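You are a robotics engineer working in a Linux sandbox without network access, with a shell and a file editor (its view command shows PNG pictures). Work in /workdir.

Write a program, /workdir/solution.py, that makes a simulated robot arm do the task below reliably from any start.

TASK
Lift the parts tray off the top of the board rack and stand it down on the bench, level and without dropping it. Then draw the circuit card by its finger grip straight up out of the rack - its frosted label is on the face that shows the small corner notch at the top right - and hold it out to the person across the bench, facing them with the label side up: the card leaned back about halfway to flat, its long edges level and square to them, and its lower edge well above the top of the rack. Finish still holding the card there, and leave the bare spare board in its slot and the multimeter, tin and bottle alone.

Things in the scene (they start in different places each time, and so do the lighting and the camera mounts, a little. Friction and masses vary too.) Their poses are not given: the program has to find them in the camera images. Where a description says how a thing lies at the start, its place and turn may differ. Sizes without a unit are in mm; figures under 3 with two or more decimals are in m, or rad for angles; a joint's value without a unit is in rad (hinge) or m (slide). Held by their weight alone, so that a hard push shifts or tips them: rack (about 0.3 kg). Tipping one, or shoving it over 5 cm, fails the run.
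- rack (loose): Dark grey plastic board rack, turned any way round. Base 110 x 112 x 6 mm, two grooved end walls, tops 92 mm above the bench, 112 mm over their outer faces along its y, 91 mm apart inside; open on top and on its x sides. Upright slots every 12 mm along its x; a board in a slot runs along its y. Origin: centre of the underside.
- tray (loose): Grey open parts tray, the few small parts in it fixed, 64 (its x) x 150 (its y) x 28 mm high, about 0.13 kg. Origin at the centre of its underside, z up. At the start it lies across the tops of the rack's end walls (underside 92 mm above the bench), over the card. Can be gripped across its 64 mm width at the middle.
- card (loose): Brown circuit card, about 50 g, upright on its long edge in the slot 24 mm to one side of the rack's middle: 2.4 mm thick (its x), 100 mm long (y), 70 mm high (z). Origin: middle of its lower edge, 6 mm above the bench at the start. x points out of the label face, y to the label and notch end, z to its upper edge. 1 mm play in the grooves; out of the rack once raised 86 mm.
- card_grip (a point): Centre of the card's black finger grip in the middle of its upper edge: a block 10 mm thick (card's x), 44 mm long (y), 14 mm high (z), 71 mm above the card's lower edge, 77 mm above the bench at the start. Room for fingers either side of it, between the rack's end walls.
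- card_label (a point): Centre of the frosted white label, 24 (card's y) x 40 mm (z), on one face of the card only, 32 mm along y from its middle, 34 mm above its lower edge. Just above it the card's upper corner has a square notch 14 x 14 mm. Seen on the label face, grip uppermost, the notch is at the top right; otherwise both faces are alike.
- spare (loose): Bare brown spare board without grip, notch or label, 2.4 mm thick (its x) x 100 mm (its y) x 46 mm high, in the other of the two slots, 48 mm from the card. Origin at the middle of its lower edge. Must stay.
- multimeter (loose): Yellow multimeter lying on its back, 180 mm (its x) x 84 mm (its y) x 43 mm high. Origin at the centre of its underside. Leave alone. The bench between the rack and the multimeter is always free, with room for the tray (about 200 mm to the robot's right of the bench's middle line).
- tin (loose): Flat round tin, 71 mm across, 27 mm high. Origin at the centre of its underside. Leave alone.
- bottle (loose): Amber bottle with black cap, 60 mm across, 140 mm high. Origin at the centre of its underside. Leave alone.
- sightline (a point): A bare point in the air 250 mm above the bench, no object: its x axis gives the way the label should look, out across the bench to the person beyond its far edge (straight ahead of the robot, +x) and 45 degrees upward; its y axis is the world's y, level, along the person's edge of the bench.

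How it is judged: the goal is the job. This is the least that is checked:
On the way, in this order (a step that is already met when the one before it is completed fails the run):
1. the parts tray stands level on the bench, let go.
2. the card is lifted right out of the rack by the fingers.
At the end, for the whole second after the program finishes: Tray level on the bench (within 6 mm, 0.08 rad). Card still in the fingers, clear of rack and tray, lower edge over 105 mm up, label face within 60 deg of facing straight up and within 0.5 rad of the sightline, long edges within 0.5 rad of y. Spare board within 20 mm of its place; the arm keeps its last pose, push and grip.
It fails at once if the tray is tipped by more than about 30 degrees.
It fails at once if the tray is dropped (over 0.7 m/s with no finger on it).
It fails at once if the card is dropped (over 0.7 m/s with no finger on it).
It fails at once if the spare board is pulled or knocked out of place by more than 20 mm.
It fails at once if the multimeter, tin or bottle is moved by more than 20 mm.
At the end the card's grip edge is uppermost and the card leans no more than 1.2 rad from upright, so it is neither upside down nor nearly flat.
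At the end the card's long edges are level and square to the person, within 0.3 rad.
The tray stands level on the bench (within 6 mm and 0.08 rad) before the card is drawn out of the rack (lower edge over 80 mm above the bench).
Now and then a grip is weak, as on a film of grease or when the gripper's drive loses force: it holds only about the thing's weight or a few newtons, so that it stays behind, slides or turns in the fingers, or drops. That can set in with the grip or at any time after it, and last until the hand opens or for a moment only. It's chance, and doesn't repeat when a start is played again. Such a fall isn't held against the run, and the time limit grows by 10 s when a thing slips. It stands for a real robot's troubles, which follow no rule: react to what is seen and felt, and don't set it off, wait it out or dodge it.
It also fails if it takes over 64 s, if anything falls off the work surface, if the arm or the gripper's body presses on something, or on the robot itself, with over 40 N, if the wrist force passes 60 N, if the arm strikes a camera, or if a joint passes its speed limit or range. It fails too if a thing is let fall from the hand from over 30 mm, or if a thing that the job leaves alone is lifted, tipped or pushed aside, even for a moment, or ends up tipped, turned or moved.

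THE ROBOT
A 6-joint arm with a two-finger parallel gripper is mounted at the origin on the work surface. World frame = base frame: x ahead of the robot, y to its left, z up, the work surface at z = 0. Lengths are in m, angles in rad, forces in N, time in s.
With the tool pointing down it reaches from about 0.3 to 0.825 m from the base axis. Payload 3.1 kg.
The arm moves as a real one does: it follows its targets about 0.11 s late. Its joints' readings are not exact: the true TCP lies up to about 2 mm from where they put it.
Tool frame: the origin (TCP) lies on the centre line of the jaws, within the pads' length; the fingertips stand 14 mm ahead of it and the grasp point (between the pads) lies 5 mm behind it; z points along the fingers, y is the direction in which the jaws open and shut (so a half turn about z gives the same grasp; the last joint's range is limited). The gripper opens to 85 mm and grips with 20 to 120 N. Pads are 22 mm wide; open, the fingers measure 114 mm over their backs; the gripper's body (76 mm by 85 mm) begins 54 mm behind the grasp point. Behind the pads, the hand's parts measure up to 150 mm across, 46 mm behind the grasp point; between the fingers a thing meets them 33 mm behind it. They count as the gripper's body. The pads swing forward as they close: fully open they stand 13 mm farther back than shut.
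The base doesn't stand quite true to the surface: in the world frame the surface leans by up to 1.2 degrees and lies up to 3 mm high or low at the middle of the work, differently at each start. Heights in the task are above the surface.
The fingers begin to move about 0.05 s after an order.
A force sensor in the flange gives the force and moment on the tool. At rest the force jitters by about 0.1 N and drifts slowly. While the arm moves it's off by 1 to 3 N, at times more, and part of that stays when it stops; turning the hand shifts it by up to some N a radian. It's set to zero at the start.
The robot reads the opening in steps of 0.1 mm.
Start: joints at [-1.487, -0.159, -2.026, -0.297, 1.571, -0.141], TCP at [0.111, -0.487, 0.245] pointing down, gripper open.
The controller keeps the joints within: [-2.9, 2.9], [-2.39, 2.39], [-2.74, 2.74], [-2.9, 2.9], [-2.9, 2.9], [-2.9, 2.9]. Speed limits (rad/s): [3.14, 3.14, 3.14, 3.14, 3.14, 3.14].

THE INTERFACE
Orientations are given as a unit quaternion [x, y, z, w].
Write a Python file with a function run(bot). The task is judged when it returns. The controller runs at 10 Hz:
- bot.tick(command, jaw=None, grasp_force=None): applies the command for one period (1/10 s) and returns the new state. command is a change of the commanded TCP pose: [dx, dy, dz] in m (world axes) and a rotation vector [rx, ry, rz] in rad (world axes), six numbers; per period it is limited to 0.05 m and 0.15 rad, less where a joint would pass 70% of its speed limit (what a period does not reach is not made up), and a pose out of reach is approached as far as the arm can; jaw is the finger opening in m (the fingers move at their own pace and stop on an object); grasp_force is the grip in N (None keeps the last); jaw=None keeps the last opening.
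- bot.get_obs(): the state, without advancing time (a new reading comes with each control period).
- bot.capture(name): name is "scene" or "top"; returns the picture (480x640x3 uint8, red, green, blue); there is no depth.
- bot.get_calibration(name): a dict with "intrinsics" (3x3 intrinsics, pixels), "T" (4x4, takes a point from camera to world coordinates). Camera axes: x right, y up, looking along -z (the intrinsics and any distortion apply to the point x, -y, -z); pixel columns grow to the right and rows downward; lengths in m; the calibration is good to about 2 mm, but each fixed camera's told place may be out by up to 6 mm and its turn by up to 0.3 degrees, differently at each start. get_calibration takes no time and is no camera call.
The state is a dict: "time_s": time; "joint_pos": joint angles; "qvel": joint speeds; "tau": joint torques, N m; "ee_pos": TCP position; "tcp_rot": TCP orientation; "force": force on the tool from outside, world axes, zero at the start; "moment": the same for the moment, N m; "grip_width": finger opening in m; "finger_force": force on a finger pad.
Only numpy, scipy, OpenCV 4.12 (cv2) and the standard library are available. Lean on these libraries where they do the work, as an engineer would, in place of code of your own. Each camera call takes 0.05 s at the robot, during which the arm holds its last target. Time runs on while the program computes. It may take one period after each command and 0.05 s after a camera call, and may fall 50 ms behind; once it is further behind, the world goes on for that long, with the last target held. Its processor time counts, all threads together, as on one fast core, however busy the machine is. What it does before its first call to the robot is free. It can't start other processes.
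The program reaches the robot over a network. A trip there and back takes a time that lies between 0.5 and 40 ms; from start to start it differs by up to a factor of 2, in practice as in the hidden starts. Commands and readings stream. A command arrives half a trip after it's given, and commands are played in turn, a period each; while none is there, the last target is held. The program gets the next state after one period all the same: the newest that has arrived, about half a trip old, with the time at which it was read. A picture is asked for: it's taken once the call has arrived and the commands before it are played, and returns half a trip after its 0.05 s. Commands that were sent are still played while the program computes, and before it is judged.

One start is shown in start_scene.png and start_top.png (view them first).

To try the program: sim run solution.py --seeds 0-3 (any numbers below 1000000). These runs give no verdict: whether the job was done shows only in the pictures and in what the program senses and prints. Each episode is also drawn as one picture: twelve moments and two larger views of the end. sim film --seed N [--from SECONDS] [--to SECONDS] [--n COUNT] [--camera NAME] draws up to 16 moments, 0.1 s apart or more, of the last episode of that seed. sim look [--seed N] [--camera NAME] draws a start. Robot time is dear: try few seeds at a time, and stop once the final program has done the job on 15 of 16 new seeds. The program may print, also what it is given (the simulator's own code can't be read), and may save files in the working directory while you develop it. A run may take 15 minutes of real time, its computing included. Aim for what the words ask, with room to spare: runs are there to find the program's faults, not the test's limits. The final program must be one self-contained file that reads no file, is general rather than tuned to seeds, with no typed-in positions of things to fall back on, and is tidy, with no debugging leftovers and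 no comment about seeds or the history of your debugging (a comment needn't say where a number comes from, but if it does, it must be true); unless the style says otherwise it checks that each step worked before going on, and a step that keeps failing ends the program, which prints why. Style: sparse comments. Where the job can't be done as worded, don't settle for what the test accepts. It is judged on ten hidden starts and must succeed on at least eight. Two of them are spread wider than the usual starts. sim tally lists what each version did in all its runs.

View /workdir/start_scene.png

View /workdir/start_top.png

```bash
cd /workdir; ls -la; sim --help; sim run --help; sim film --help; sim look --help; nproc; python3 -c "import cv2,scipy,numpy;print(cv2.__version__,scipy.__version__,numpy.__version__)"
```

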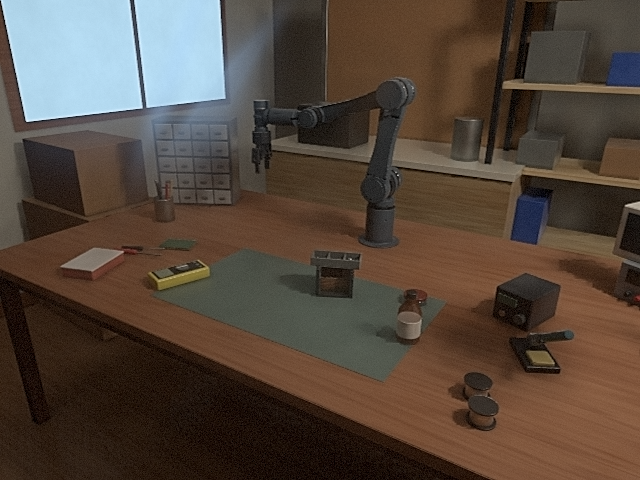

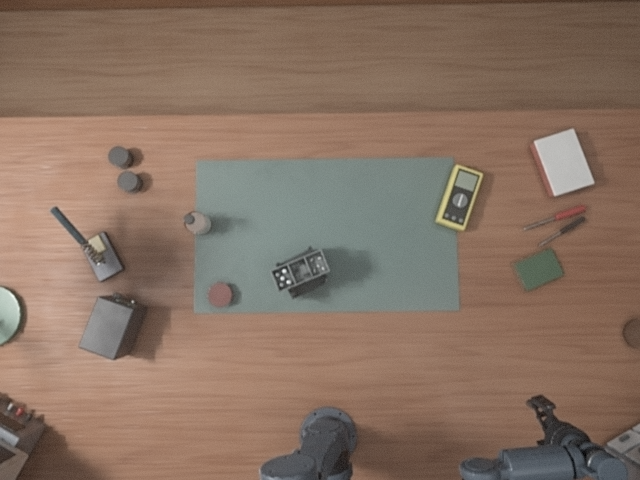

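```text
total 860
drwxr-xr-x  3 agent agent   4096 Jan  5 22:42 .
drwxr-xr-x 23 root  root    4096 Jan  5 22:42 ..
drwxr-xr-x  2 agent agent   4096 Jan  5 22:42 pics
-rw-r--r--  1 agent agent 469173 Jan  1  1970 start_scene.png
-rw-r--r--  1 agent agent 396946 Jan  1  1970 start_top.png
usage: sim [-h] {run,look,film,tally} ...

positional arguments:
  {run,look,film,tally}

options:
  -h, --help            show this help message and exit
usage: sim run [-h] [--seeds SEEDS] [--film] program

positional arguments:
  program

options:
  -h, --help     show this help message and exit
  --seeds SEEDS
  --film
usage: sim film [-h] [--seed SEED] [--from START] [--to STOP] [--n N]
                [--camera CAMERA]

options:
  -h, --help       show this help message and exit
  --seed SEED
  --from START
  --to STOP
  --n N
  --camera CAMERA
usage: sim look [-h] [--seed SEED] [--camera CAMERA]

options:
  -h, --help       show this help message and exit
  --seed SEED
  --camera CAMERA
4
4.12.0 1.16.1 2.3.5
```

```bash
cd /workdir; mkdir -p data; cat > cap.py <<'E'
import numpy as np, pickle, time, os
def run(bot):
    d={'obs':bot.get_obs()}
    for n in('scene','top'):
        d[n]=[bot.capture(n) for _ in range(4)]; d['c'+n]=bot.get_calibration(n)
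    k=len([f for f in os.listdir('data') if f.startswith('s')])
    np.set_printoptions(precision=4,suppress=True)
    print(d['obs'],d['cscene'],d['ctop'],bot.get_obs()['time_s'])
    pickle.dump(d,open('data/s%d.pkl'%(time.time()*1000%1e8),'wb'))
E
sim run cap.py --seeds 0-3; ls data pics; sim look --seed 5
```

```text
seed 0: ran (1.73 s)
  peaks (forces smoothed over 0.04 s; joint_speed as a share of its limit): {'wrist_N': 1.24, 'joint_speed': 0.01}
  printed:
    {'time_s': 0.0, 'joint_pos': array([-1.4838, -0.1533, -2.0328, -0.2893,  1.5726, -0.141 ]), 'qvel': array([ 0.0045,  0.0254, -0.0252,  0.0149, -0.0012,  0.0001]), 'tau': array([ -0.0527, -13.8271,  18.2392,  -4.4492,   0.0009,   0.0027]), 'ee_pos': array([ 0.1131, -0.4833,  0.2376]), 'tcp_rot': array([ 0.7829, -0.6221, -0.006 , -0.0076]), 'force': array([0., 0., 0.]), 'moment': array([-0.0001, -0.001 ,  0.0006]), 'finger_force': 0.0, 'grip_width': 0.08540400000000001} {'intrinsics': array([[492.1152,   0.    , 307.9346],
           [  0.    , 492.1152, 248.2839],
           [  0.    ,   0.    ,   1.    ]]), 'T': array([[-0.5412, -0.3242,  0.7759,  1.6594],
           [ 0.8407, -0.2287,  0.4908,  0.7292],
           [ 0.0183,  0.9179,  0.3963,  0.7347],
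           [ 0.    ,  0.    ,  0.    ,  1.    ]])} {'intrinsics': array([[442.7376,   0.    , 319.5648],
           [  0.    , 442.7376, 238.8965],
           [  0.    ,   0.    ,   1.    ]]), 'T': array([[-0.0074,  0.9969, -0.0788,  0.452 ],
           [-0.9999, -0.008 , -0.0084, -0.0135],
           [-0.009 ,  0.0788,  0.9969,  1.3003],
           [ 0.    ,  0.    ,  0.    ,  1.    ]])} 0.4333
seed 1: ran (1.72 s)
  peaks (forces smoothed over 0.04 s; joint_speed as a share of its limit): {'wrist_N': 0.14, 'joint_speed': 0.0}
  printed:
    {'time_s': 0.0, 'joint_pos': array([-1.4916, -0.1585, -2.0329, -0.2893,  1.5679, -0.141 ]), 'qvel': array([-0.0011, -0.0006, -0.0016, -0.0004,  0.0019,  0.0013]), 'tau': array([  0.2641, -23.5575,  18.2171,  -4.4238,   0.0214,   0.0063]), 'ee_pos': array([ 0.1083, -0.4841,  0.24  ]), 'tcp_rot': array([ 0.7805, -0.6251, -0.006 , -0.0042]), 'force': array([0., 0., 0.]), 'moment': array([0.0111, 0.0074, 0.0042]), 'finger_force': 0.0, 'grip_width': 0.08540400000000001} {'intrinsics': array([[492.1152,   0.    , 307.9346],
           [  0.    , 492.1152, 248.2839],
           [  0.    ,   0.    ,   1.    ]]), 'T': array([[-0.5254, -0.301 ,  0.7958,  1.6736],
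           [ 0.8507, -0.2023,  0.4851,  0.7144],
           [ 0.015 ,  0.9319,  0.3623,  0.6679],
           [ 0.    ,  0.    ,  0.    ,  1.    ]])} {'intrinsics': array([[442.7376,   0.    , 319.5648],
           [  0.    , 442.7376, 238.8965],
           [  0.    ,   0.    ,   1.    ]]), 'T': array([[-0.0205,  0.9972, -0.0714,  0.455 ],
           [-0.9998, -0.0204,  0.0016,  0.0127],
           [ 0.0001,  0.0714,  0.9974,  1.3209],
           [ 0.    ,  0.    ,  0.    ,  1.    ]])} 0.425
seed 2: ran (1.73 s)
  peaks (forces smoothed over 0.04 s; joint_speed as a share of its limit): {'wrist_N': 0.02, 'joint_speed': 0.0}
  printed:
    {'time_s': 0.0, 'joint_pos': array([-1.4835, -0.1532, -2.0265, -0.2891,  1.5726, -0.141 ]), 'qvel': array([-0.0002, -0.0008,  0.003 ,  0.0001,  0.0014, -0.0013]), 'tau': array([ -0.1287, -13.8133,  27.6659,  -4.6238,  -0.0027,  -0.0051]), 'ee_pos': array([ 0.1134, -0.4852,  0.2409]), 'tcp_rot': array([ 0.783 , -0.622 , -0.004 , -0.0055]), 'force': array([0., 0., 0.]), 'moment': array([-0.0002,  0.0016,  0.0012]), 'finger_force': 0.0, 'grip_width': 0.08540400000000001} {'intrinsics': array([[492.1152,   0.    , 307.9346],
           [  0.    , 492.1152, 248.2839],
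           [  0.    ,   0.    ,   1.    ]]), 'T': array([[-0.5402, -0.3372,  0.771 ,  1.6753],
           [ 0.8414, -0.2021,  0.5012,  0.735 ],
           [-0.0132,  0.9195,  0.3929,  0.7228],
           [ 0.    ,  0.    ,  0.    ,  1.    ]])} {'intrinsics': array([[442.7376,   0.    , 319.5648],
           [  0.    , 442.7376, 238.8965],
           [  0.    ,   0.    ,   1.    ]]), 'T': array([[ 0.0121,  0.9961, -0.0871,  0.4397],
           [-0.9999,  0.0131,  0.0111,  0.0093],
           [ 0.0122,  0.087 ,  0.9961,  1.3256],
           [ 0.    ,  0.    ,  0.    ,  1.    ]])} 0.4333
seed 3: ran (1.72 s)
  peaks (forces smoothed over 0.04 s; joint_speed as a share of its limit): {'wrist_N': 0.15, 'joint_speed': 0.0}
  printed:
    {'time_s': 0.0, 'joint_pos': array([-1.4823, -0.1532, -2.0265, -0.289 ,  1.5744, -0.141 ]), 'qvel': array([ 0.0011,  0.0002,  0.0013,  0.0009, -0.0001, -0.0007]), 'tau': array([ -0.3245, -13.9935,  27.6255,  -4.6146,  -0.0138,  -0.0011]), 'ee_pos': array([ 0.1144, -0.4851,  0.2408]), 'tcp_rot': array([ 0.7834, -0.6215, -0.0034, -0.0061]), 'force': array([0., 0., 0.]), 'moment': array([-0.0088,  0.0014,  0.0067]), 'finger_force': 0.0, 'grip_width': 0.08540400000000001} {'intrinsics': array([[492.1152,   0.    , 307.9346],
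           [  0.    , 492.1152, 248.2839],
           [  0.    ,   0.    ,   1.    ]]), 'T': array([[-0.5376, -0.348 ,  0.7681,  1.6633],
           [ 0.8431, -0.2074,  0.4961,  0.7239],
           [-0.0133,  0.9143,  0.4049,  0.7358],
           [ 0.    ,  0.    ,  0.    ,  1.    ]])} {'intrinsics': array([[442.7376,   0.    , 319.5648],
           [  0.    , 442.7376, 238.8965],
           [  0.    ,   0.    ,   1.    ]]), 'T': array([[ 0.0236,  0.997 , -0.074 ,  0.4322],
           [-0.9996,  0.0225, -0.0158,  0.0041],
           [-0.0141,  0.0743,  0.9971,  1.321 ],
           [ 0.    ,  0.    ,  0.    ,  1.    ]])} 0.425
4 run
data:
s14126007.pkl
s14126118.pkl
s14126272.pkl
s14126335.pkl

pics:
picture: /workdir/pics/look_1.png
```

```bash
cd /workdir; cat > v.py <<'E'
import pickle,glob,cv2,numpy as np
def proj(c,P):
    T=c['T'];p=(np.atleast_2d(P)-T[:3,3])@T[:3,:3]*[1,-1,-1];q=p@c['intrinsics'].T;return q[:,:2]/q[:,2:]
rows=[]
for f in sorted(glob.glob('data/s*.pkl')):
    d=pickle.load(open(f,'rb'));r=[]
    print(d['ctop'].keys(), np.std(np.array(d['top'],float),0,ddof=1).mean(),np.std(np.array(d['scene'],float),0,ddof=1).mean())
    for n in('top','scene'):
        im=np.mean(d[n],0).astype(np.uint8);u,v=proj(d['c'+n],[.5,.03,.07])[0].astype(int)
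        r.append(cv2.resize(im[v-55:v+55,u-55:u+55,::-1],None,fx=4.5,fy=4.5,interpolation=cv2.INTER_CUBIC))
    rows.append(np.vstack(r))
cv2.imwrite('o.png',np.hstack(rows))
E
python3 v.py; ls pics
```

View /workdir/o.png

View /workdir/pics/look_1.png

```text
dict_keys(['intrinsics', 'T']) 2.0847352721213284 2.2366007108385357
dict_keys(['intrinsics', 'T']) 2.1619891183712054 2.284662888239257
dict_keys(['intrinsics', 'T']) 2.1124190390387683 2.270077250932265
dict_keys(['intrinsics', 'T']) 2.138434019493754 2.2464002298302987
look_1.png
```

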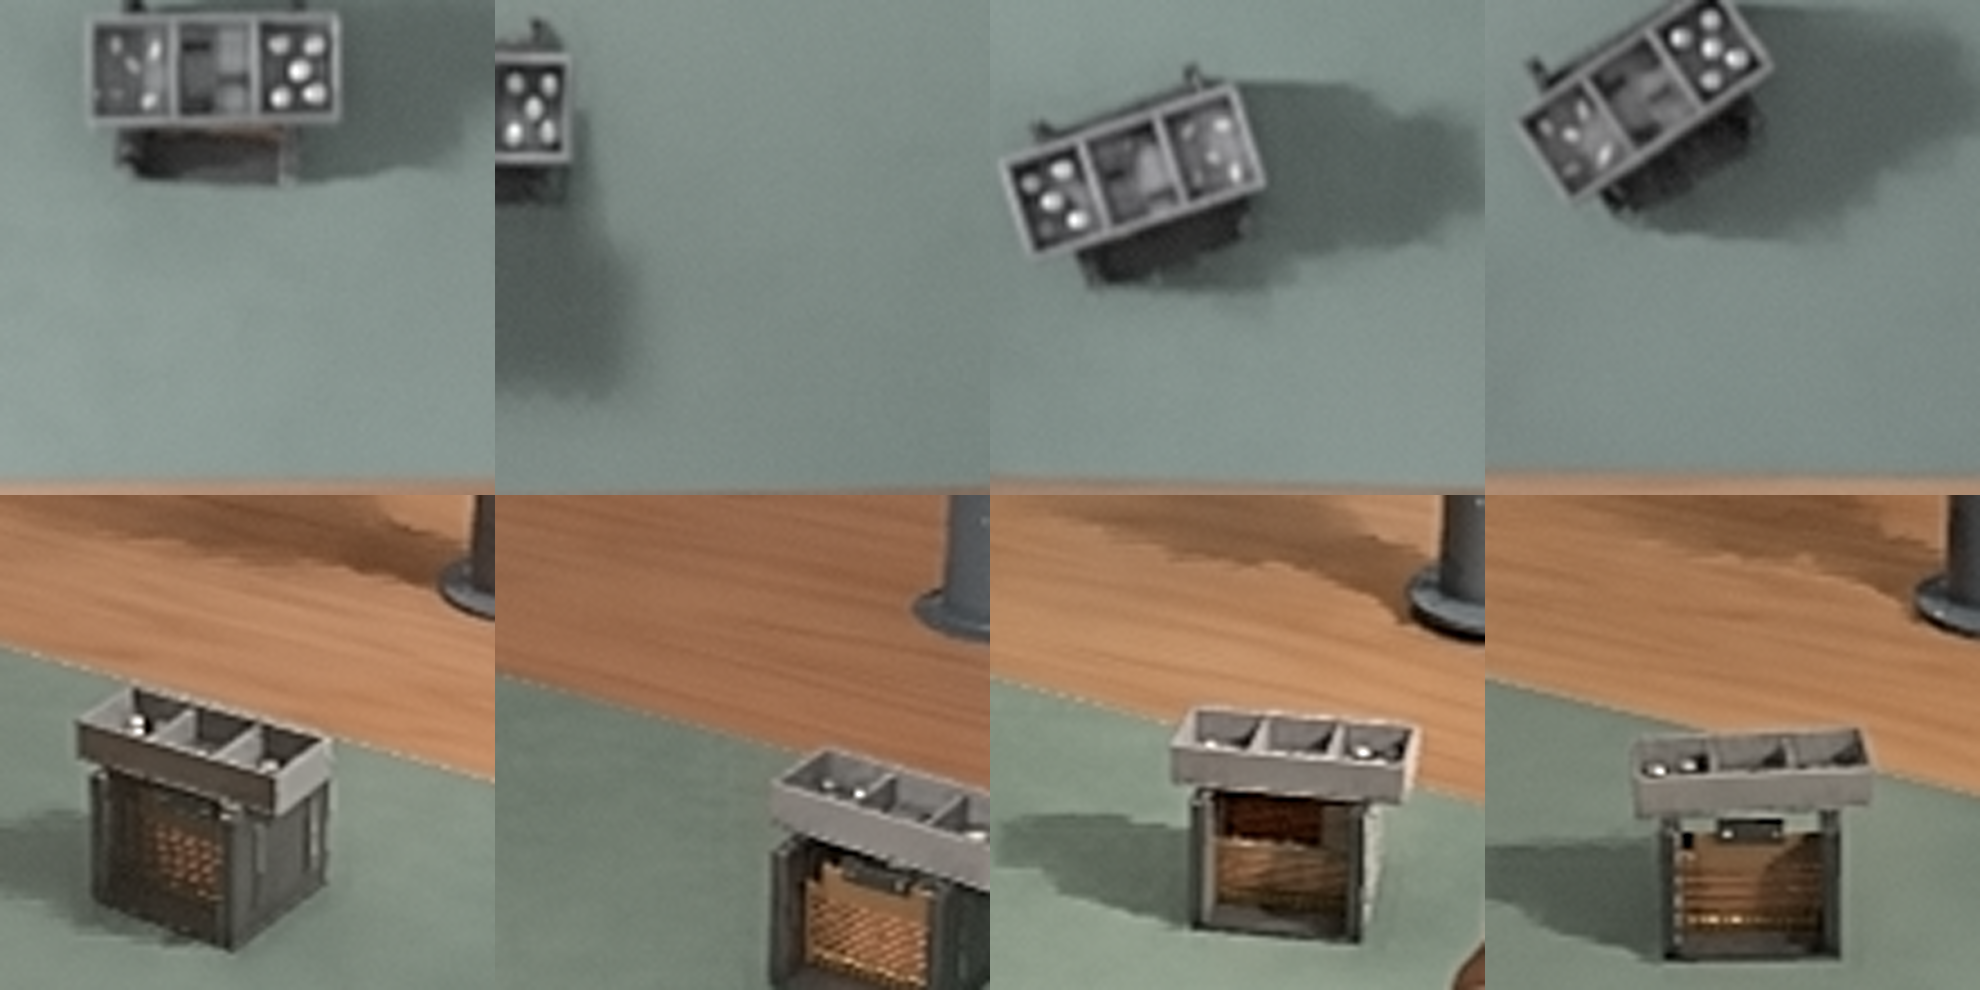

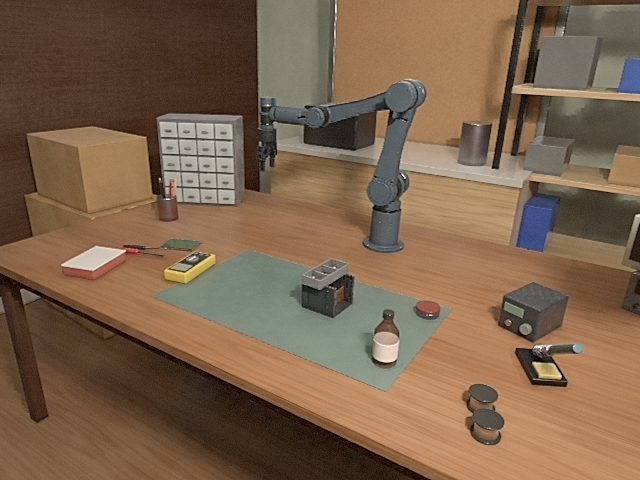

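```bash
cd /workdir; cat > vis.py <<'E'
import cv2
import numpy as np
from scipy import ndimage, optimize
from scipy.spatial.transform import Rotation as Rot
cv2.setNumThreads(1)
TRAY_W, TRAY_L, TRAY_H = 0.064, 0.150, 0.028
RACK_H = 0.092
def rz(a):
    c,s=np.cos(a),np.sin(a); return np.array([[c,-s,0],[s,c,0],[0,0,1.]])
class Camera:
    def __init__(s,c):
        s.K=np.array(c['intrinsics']);T=np.array(c['T']);s.R=T[:3,:3];s.pos=T[:3,3].copy()
    def project(s,P):
        q=((np.asarray(P)-s.pos)@s.R*[1,-1,-1])@s.K.T
        return q[...,:2]/q[...,2:]
    def sample(s,im,P):
        uv=s.project(P)
        flat=uv.reshape(-1,uv.shape[-2],2).astype(np.float32)
        out=cv2.remap(im,flat,None,cv2.INTER_CUBIC,borderMode=cv2.BORDER_REPLICATE)
        return out.reshape(uv.shape[:-1]+im.shape[2:])
def grid(x,y,z):
    X,Y=np.meshgrid(x,y,indexing='ij');return np.stack([X,Y,np.full_like(X,z)],-1)
def rim():
    a,b,d=TRAY_W/2-.0015,TRAY_L/2-.0015,0.025
    t=np.linspace(-.02,.02,14);P=[];N=[]
    for x in(-a,a):
        for y in(-.05,0,.05): P.append([(x,y+k,0) for k in t]);N.append((-np.sign(x),0,0))
    for y in(-b,-d,d,b): P.append([(k,y,0) for k in t]);N.append((0,-np.sign(y),0))
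    return np.array(P),np.array(N,float)[:,None]
RP,RN=rim()
def rim_score(cam,g,p,yaw,w=.004):
    v=cam.sample(g,np.array([RP,RP+w*RN,RP-w*RN])@rz(yaw).T+p).mean(-1)
    return v[0]-(v[1]+v[2])/2
def find_tray(cam,im,z):
    g=np.sqrt(im[...,0]);st=.002
    xs,ys=np.arange(.3,.9,st),np.arange(-.42,.42,st)
    flat=cam.sample(g,grid(xs,ys,z));cands=[]
    for yaw in np.arange(0,np.pi,np.pi/45):
        k=np.zeros((91,91),np.float32)
        for o,w in((0,1),(.005,-.6),(-.005,-.4)):
            ij=np.rint(((RP+o*RN)@rz(yaw).T)[...,:2]/st).astype(int)+45
            np.add.at(k,(ij[...,0],ij[...,1]),w)
        r=cv2.filter2D(flat,-1,k);i,j=np.unravel_index(r.argmax(),r.shape)
        cands.append((r[i,j]/140,xs[i],ys[j],yaw))
    out=[]
    for c in sorted(cands,reverse=True)[:8]:
        x0=np.array(c[1:])
        r=optimize.minimize(lambda v:-rim_score(cam,g,[v[0],v[1],z],v[2]).mean(),x0,method='Nelder-Mead',options=dict(initial_simplex=np.vstack([x0,x0+np.diag([.002,.002,.03])]),xatol=1e-4,fatol=1e-3))
        s=rim_score(cam,g,[*r.x[:2],z],r.x[2]);out.append((np.sort(s)[:5].mean(),-r.fun,*r.x))
    return np.array(sorted(out,reverse=True))
E
cat > t.py <<'E'
from vis import *
import pickle,glob,time
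np.set_printoptions(precision=4,suppress=True,linewidth=150)
rows=[]
for f in sorted(glob.glob('data/s*.pkl')):
    d=pickle.load(open(f,'rb'));top=Camera(d['ctop']);sc=Camera(d['cscene']);im=np.mean(d['top'],0).astype('f4');ims=np.mean(d['scene'],0).astype('f4')
    t=time.time();o=find_tray(top,im,.12);print(time.time()-t);print(o)
    p=np.r_[o[0,2:4],.12];yaw=o[0,4];print(rim_score(top,np.sqrt(im[...,0]),p,yaw))
    a=np.arange(-.1,.1,.0005);r=[]
    for c,i in((top,im),(sc,ims)):
        q=c.sample(i,grid(a,a,0)@rz(yaw).T+p).clip(0,255).astype('u1')[...,::-1].copy()
        for x in RP.reshape(-1,3): cv2.circle(q,(int(x[1]*2000+200),int(x[0]*2000+200)),1,(0,0,255))
        r.append(q)
    rows.append(np.vstack(r))
cv2.imwrite('o.png',np.hstack(rows))
E
python3 t.py
```

View /workdir/o.png

```text
0.2709167003631592
[[ 1.4323  1.7381  0.6081  0.0513  0.0053]
 [ 1.427   1.7378  0.6081  0.0513  0.0069]
 [ 0.5982  1.264   0.6085  0.0023  3.1497]
 [ 0.1078  0.666   0.579  -0.3591  1.395 ]
 [ 0.1015  0.665   0.579  -0.3589  1.39  ]
 [ 0.0216  0.1681  0.6147 -0.4139  1.6746]
 [ 0.0023  0.7533  0.6128  0.0514  0.1147]
 [-0.4299  0.6043  0.6284 -0.3701  1.3471]]
[1.5604 1.4572 1.9041 1.5204 1.5479 1.3667 2.6715 2.3655 1.7179 1.2693]
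0.2704284191131592
[[ 1.4551  1.8641  0.5912  0.2083 -0.0518]
 [ 1.4534  1.8647  0.5913  0.2083  3.0901]
 [ 0.4975  1.232   0.5939  0.2572  3.0813]
 [ 0.1701  0.7817  0.5797 -0.3813  2.0199]
 [ 0.1605  0.793   0.5868 -0.3778  2.0248]
 [ 0.0962  0.7222  0.5995  0.2074  2.9449]
 [ 0.0314  0.5579  0.6231 -0.3532  2.13  ]
 [ 0.0068  0.8987  0.5865  0.1104 -0.0491]]
[2.8304 2.0723 0.9674 2.5522 1.8139 1.6849 1.2688 2.097  1.7662 1.5882]
0.27104878425598145
[[ 1.994   2.1256  0.544   0.0958  0.341 ]
 [ 1.9925  2.1278  0.544   0.0958  0.3397]
 [ 1.991   2.126   0.5441  0.0957  0.3397]
 [ 1.9909  2.1276  0.5441  0.0957  0.3399]
 [ 0.0609  0.5568  0.6103 -0.3542  1.2163]
 [ 0.0374  0.5577  0.6101 -0.3541  1.2137]
 [ 0.0222  0.9387  0.5491  0.0977  0.2362]
 [ 0.0097  0.6086  0.57    0.1503  1.9136]]
[2.1149 2.1498 1.8577 2.0159 2.0822 1.9955 2.0188 2.1793 2.5396 2.3023]
0.26686859130859375
[[ 1.6507  1.915   0.5924  0.0874  0.613 ]
 [ 1.6504  1.9136  0.5925  0.0874  0.613 ]
 [ 0.6762  1.4259  0.6206  0.0472  0.612 ]
 [ 0.1465  0.8433  0.5984  0.0914  0.4838]
 [ 0.1097  0.8365  0.5967  0.0903  0.7184]
 [ 0.0765  0.5359  0.6153 -0.3996 -0.0181]
 [-0.0065  0.609   0.6522  0.0762  2.167 ]
 [-0.4271  0.457   0.6644 -0.391   1.6069]]
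[2.4069 1.9613 1.5495 1.6745 1.6548 1.8078 2.3488 2.3717 1.8006 1.5742]
```

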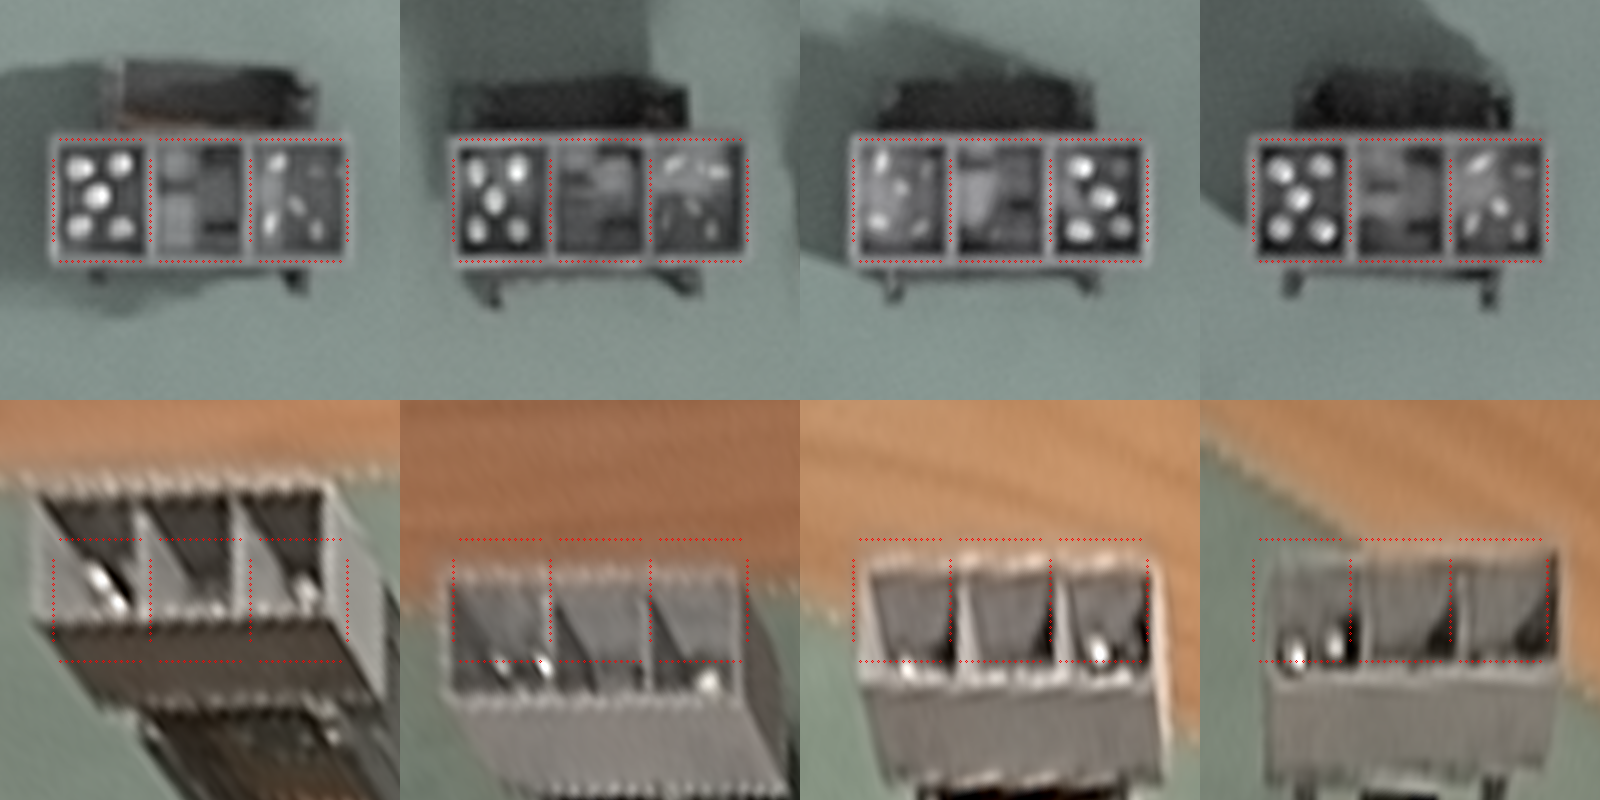

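```bash
cd /workdir; cat vis.py > ex.py; cat >> ex.py <<'E'
import pickle,time
DOWN=Rot.from_euler('x',np.pi)
def ori(yaw,pitch): return Rot.from_euler('zy',[yaw,-pitch])*DOWN
class Arm:
    def __init__(s,bot):
        s.bot=bot;s.o=bot.get_obs();s.p=s.o['ee_pos'].copy();s.R=Rot.from_quat(s.o['tcp_rot']);m=s.R.as_matrix();s.yaw=np.arctan2(m[1,0],m[0,0]);s.pitch=0;s.log=[]
    def step(s,p,R,**k):
        s.o=s.bot.tick(np.r_[p-s.p,(R*s.R.inv()).as_rotvec()],**k);s.p=p;s.R=R;s.log.append((s.o,p,R.as_quat()))
    def wait(s,n,**k):
        for _ in range(n): s.step(s.p,s.R,**k)
    def move(s,p,yaw=None,pitch=None,v=.3,stop=None,**k):
        a=np.r_[s.p,s.yaw,s.pitch];b=np.r_[p,s.yaw if yaw is None else yaw,s.pitch if pitch is None else pitch]
        n=int(max(3,15*np.linalg.norm((b-a)[:3])/v,15*np.linalg.norm((b-a)[3:])/1.3))+1
        for i in range(1,n+1):
            u=i/n;c=a+(b-a)*u*u*(3-2*u);s.yaw,s.pitch=c[3:];s.step(c[:3],ori(*c[3:]),**k)
            if stop and stop(): return True
def run(bot):
    np.set_printoptions(precision=4,suppress=True,linewidth=150)
    A=Arm(bot);D={'ctop':bot.get_calibration('top'),'cscene':bot.get_calibration('scene')};top=Camera(D['ctop'])
    def snap(n):
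        A.wait(4);D[n]=(A.o,*[np.mean([bot.capture(c) for _ in range(2)],0,dtype='f4') for c in('top','scene')])
        print(n,A.o['time_s'],A.o['ee_pos']-A.p,(Rot.from_quat(A.o['tcp_rot'])*A.R.inv()).as_rotvec(),A.o['joint_pos'],A.o['force'],A.o['grip_width'],A.o['finger_force']);return D[n][1]
    t=find_tray(top,snap('start'),.12)[0];print(t)
    A.move([.62,-.12,.22],0,1.05,jaw=0);snap('c0');A.wait(6,jaw=.03);snap('c1');A.wait(6,jaw=.085);snap('c2')
    yaw=t[4]%np.pi-np.pi/2
    A.move([*t[2:4],.2],yaw,0);snap('above');A.move([*t[2:4],.109],v=.1);A.wait(3);A.wait(8,jaw=0,grasp_force=40);snap('grasp')
    A.move([*t[2:4],.17],v=.1);snap('lift');A.move([.6,-.18,.17]);A.move([.6,-.18,.035],v=.15);A.wait(3);f=A.o['force'][2]
    A.move([.6,-.18,.0],v=.02,stop=lambda:A.o['force'][2]>f+4);snap('down');A.wait(6,jaw=.085);A.move([.6,-.18,.17]);A.move([.42,-.3,.22]);snap('rack')
    D['log']=A.log;D['t']=t
    pickle.dump(D,open('data/e%d.pkl'%(t[2]*1e4),'wb'))
E
sim run ex.py --seeds 4-6; ls data
```

```text
seed 4: ran (23.62 s, 0.3 s of it while the program computed)
  peaks (forces smoothed over 0.04 s; joint_speed as a share of its limit): {'wrist_N': 16.16, 'joint_speed': 0.62}
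  printed:
    start 0.4 [0.     0.     0.0001] [-0.0001  0.     -0.    ] [-1.4916 -0.1586 -2.0329 -0.2893  1.5721 -0.141 ] [ 0.1718 -0.1469  0.1216] 0.08540400000000001 0.0
    [1.4534 1.7373 0.5941 0.0323 0.8259]
    c0 4.5167 [ 0.0022 -0.0031  0.0054] [-0.0055 -0.0142 -0.0002] [-0.4343  0.706  -2.1068 -2.2645  1.9448 -0.2259] [ 2.5379 -1.5602  0.3935] 0.0 0.0
    c1 5.725 [ 0.0023 -0.0032  0.0053] [-0.0057 -0.0141 -0.0004] [-0.4343  0.7064 -2.1064 -2.2645  1.9445 -0.2259] [ 2.895  -1.376   0.4722] 0.029964 0.0
    c2 6.9417 [ 0.0023 -0.0032  0.0053] [-0.0057 -0.0141 -0.0004] [-0.4343  0.7064 -2.1064 -2.2645  1.9445 -0.2259] [ 2.7863 -1.4838  0.6095] 0.085008 0.0
    above 9.05 [0.0019 0.0001 0.0051] [-0.0102 -0.0084  0.0104] [-0.0603  0.1725 -1.8189 -0.4297  1.5611  0.6741] [ 1.86   -1.4857  0.4112] 0.085008 0.0
    grasp 12.1667 [ 0.0026 -0.0033  0.0055] [-0.0125 -0.0095  0.0048] [-0.0651  0.3209 -1.9303 -0.6907  1.559   0.6749] [ 3.4434 -0.4029  2.5671] 0.063624 17.790042757987976
    lift 13.775 [ 0.0021 -0.0033  0.005 ] [-0.0123 -0.0074  0.0048] [-0.0652  0.2144 -1.8625 -0.5144  1.559   0.6749] [ 2.5277 -0.3864 -1.8133] 0.063624 17.454186379909515
    down 18.8917 [ 0.0042 -0.0039  0.0088] [-0.0156 -0.0154  0.0044] [-0.4042  0.607  -1.8585 -0.915   1.5625  0.3363] [-2.3032  0.4298 15.7047] 0.063228 45.795185565948486
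    rack 22.1 [ 0.0022 -0.0035  0.0053] [-0.0124 -0.0078  0.0045] [-0.7574 -0.0802 -2.0254 -0.3885  1.5672 -0.017 ] [ 2.877  -0.7443  0.717 ] 0.085008 0.0
seed 5: ran (24.26 s, 0.31 s of it while the program computed)
  peaks (forces smoothed over 0.04 s; joint_speed as a share of its limit): {'wrist_N': 23.43, 'joint_speed': 0.7}
  printed:
    start 0.4 [-0.     -0.0001  0.0001] [-0.0003  0.     -0.    ] [-1.4842 -0.1532 -2.0262 -0.2891  1.5721 -0.141 ] [ 0.0479 -0.1954 -0.0227] 0.08540400000000001 0.0
    [1.6819 2.1015 0.5512 0.0683 1.5165]
    c0 4.525 [-0.0015 -0.0014  0.0046] [ 0.0009 -0.0133 -0.0029] [-0.4345  0.7032 -2.1196 -2.2734  1.9455 -0.2194] [-5.8902 -3.9279 -5.164 ] 0.0 0.0
    c1 5.7417 [-0.0015 -0.002   0.0045] [ 0.0009 -0.0133 -0.004 ] [-0.4354  0.7036 -2.1192 -2.2734  1.9454 -0.2194] [-5.3519 -4.0579 -5.4556] 0.029964 0.0
    c2 6.9583 [-0.0015 -0.0022  0.0045] [ 0.0009 -0.0133 -0.0042] [-0.4357  0.7036 -2.1192 -2.2734  1.9454 -0.2194] [-5.1273 -4.079  -5.3009] 0.085008 0.0
    above 8.875 [-0.001  -0.0038  0.0044] [-0.002  -0.0204 -0.003 ] [-0.0098  0.0467 -1.9688 -0.4651  1.5689  0.0474] [-1.8016 -3.6919  0.6044] 0.085008 0.0
    grasp 11.9917 [-0.0006 -0.0035  0.0046] [-0.0042 -0.0206 -0.0027] [-0.0084  0.2137 -2.0843 -0.7478  1.5667  0.0486] [-0.9708 -3.3609  0.5519] 0.06402000000000001 4.712619334459305
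    lift 13.6083 [-0.0009 -0.0034  0.0043] [-0.0042 -0.0194 -0.0027] [-0.0084  0.0934 -2.0138 -0.5559  1.5668  0.0486] [-1.4544 -3.8328 -0.877 ] 0.0 0.0
    down 19.425 [-0.0006 -0.0035  0.0061] [-0.0051 -0.0216 -0.0025] [-0.4108  0.6232 -1.8773 -0.9515  1.5747 -0.3539] [-17.2404   2.7767  17.7584] 0.0 8.47957378719002
    rack 22.7417 [-0.0002 -0.0026  0.0046] [-0.0047 -0.0193 -0.0002] [-0.7651 -0.0896 -2.038  -0.3949  1.5808 -0.7104] [-2.015  -2.9803 -0.3044] 0.085008 0.0
seed 6: ran (24.19 s, 0.39 s of it while the program computed)
  peaks (forces smoothed over 0.04 s; joint_speed as a share of its limit): {'wrist_N': 12.71, 'joint_speed': 0.54}
  printed:
    start 0.4 [-0.0001  0.0001 -0.0004] [ 0.001   0.0002 -0.0002] [-1.4916 -0.1529 -2.0332 -0.2891  1.5696 -0.141 ] [-0.1593  0.819  -1.3932] 0.08540400000000001 0.0
    [1.597  1.8453 0.5304 0.0716 2.6799]
    c0 4.5083 [ 0.0028 -0.0019  0.0078] [-0.0045 -0.0194  0.0029] [-0.4332  0.704  -2.1048 -2.2654  1.9481 -0.2241] [-2.8688 -2.0778 -3.0061] 0.0 0.0
    c1 5.725 [ 0.0026 -0.0034  0.0077] [-0.0049 -0.0193  0.0003] [-0.4352  0.7044 -2.1044 -2.2654  1.9475 -0.2242] [-3.112  -1.7022 -2.8395] 0.029964 0.0
    c2 6.9333 [ 0.0026 -0.0033  0.0077] [-0.0049 -0.0193  0.0004] [-0.4352  0.7044 -2.1044 -2.2654  1.9475 -0.2242] [-3.0172 -1.7565 -2.7638] 0.085008 0.0
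    above 9.3417 [ 0.0024 -0.003   0.0076] [ 0.0171 -0.0102  0.0046] [-0.0102 -0.0053 -2.0052 -0.4391  1.5881 -1.1238] [-5.9384 -7.224  -1.306 ] 0.085008 0.0
    grasp 12.45 [ 0.0033 -0.0029  0.0084] [ 0.017  -0.0125  0.0048] [-0.01    0.1616 -2.1277 -0.7308  1.588  -1.1238] [-8.4414 -6.0194  4.6262] 0.062832 47.77610242366791
    lift 14.0667 [ 0.0025 -0.0033  0.0075] [ 0.0156 -0.0095  0.0046] [-0.0102  0.041  -2.0528 -0.5323  1.5865 -1.1238] [-6.3698 -6.8343 -2.2173] 0.062832 46.99749827384949
    down 19.375 [ 0.0044 -0.0038  0.0109] [ 0.0141 -0.0168  0.0046] [-0.4136  0.5959 -1.8522 -0.8869  1.5905 -1.5272] [-9.4455 -4.7255 12.199 ] 0.062832 48.66161048412323
    rack 22.5833 [ 0.0025 -0.0035  0.0078] [ 0.0156 -0.0093  0.0043] [-0.766  -0.0765 -2.0032 -0.3518  1.5885 -1.8794] [-7.0857 -6.3574 -0.9629] 0.085008 0.0
seed 4 drawn, picture: /workdir/pics/film_7_4.png
seed 5 drawn, picture: /workdir/pics/film_7_5.png
seed 6 drawn, picture: /workdir/pics/film_7_6.png
3 run
e5304.pkl
e5511.pkl
e5940.pkl
s14126007.pkl
s14126118.pkl
s14126272.pkl
s14126335.pkl
```

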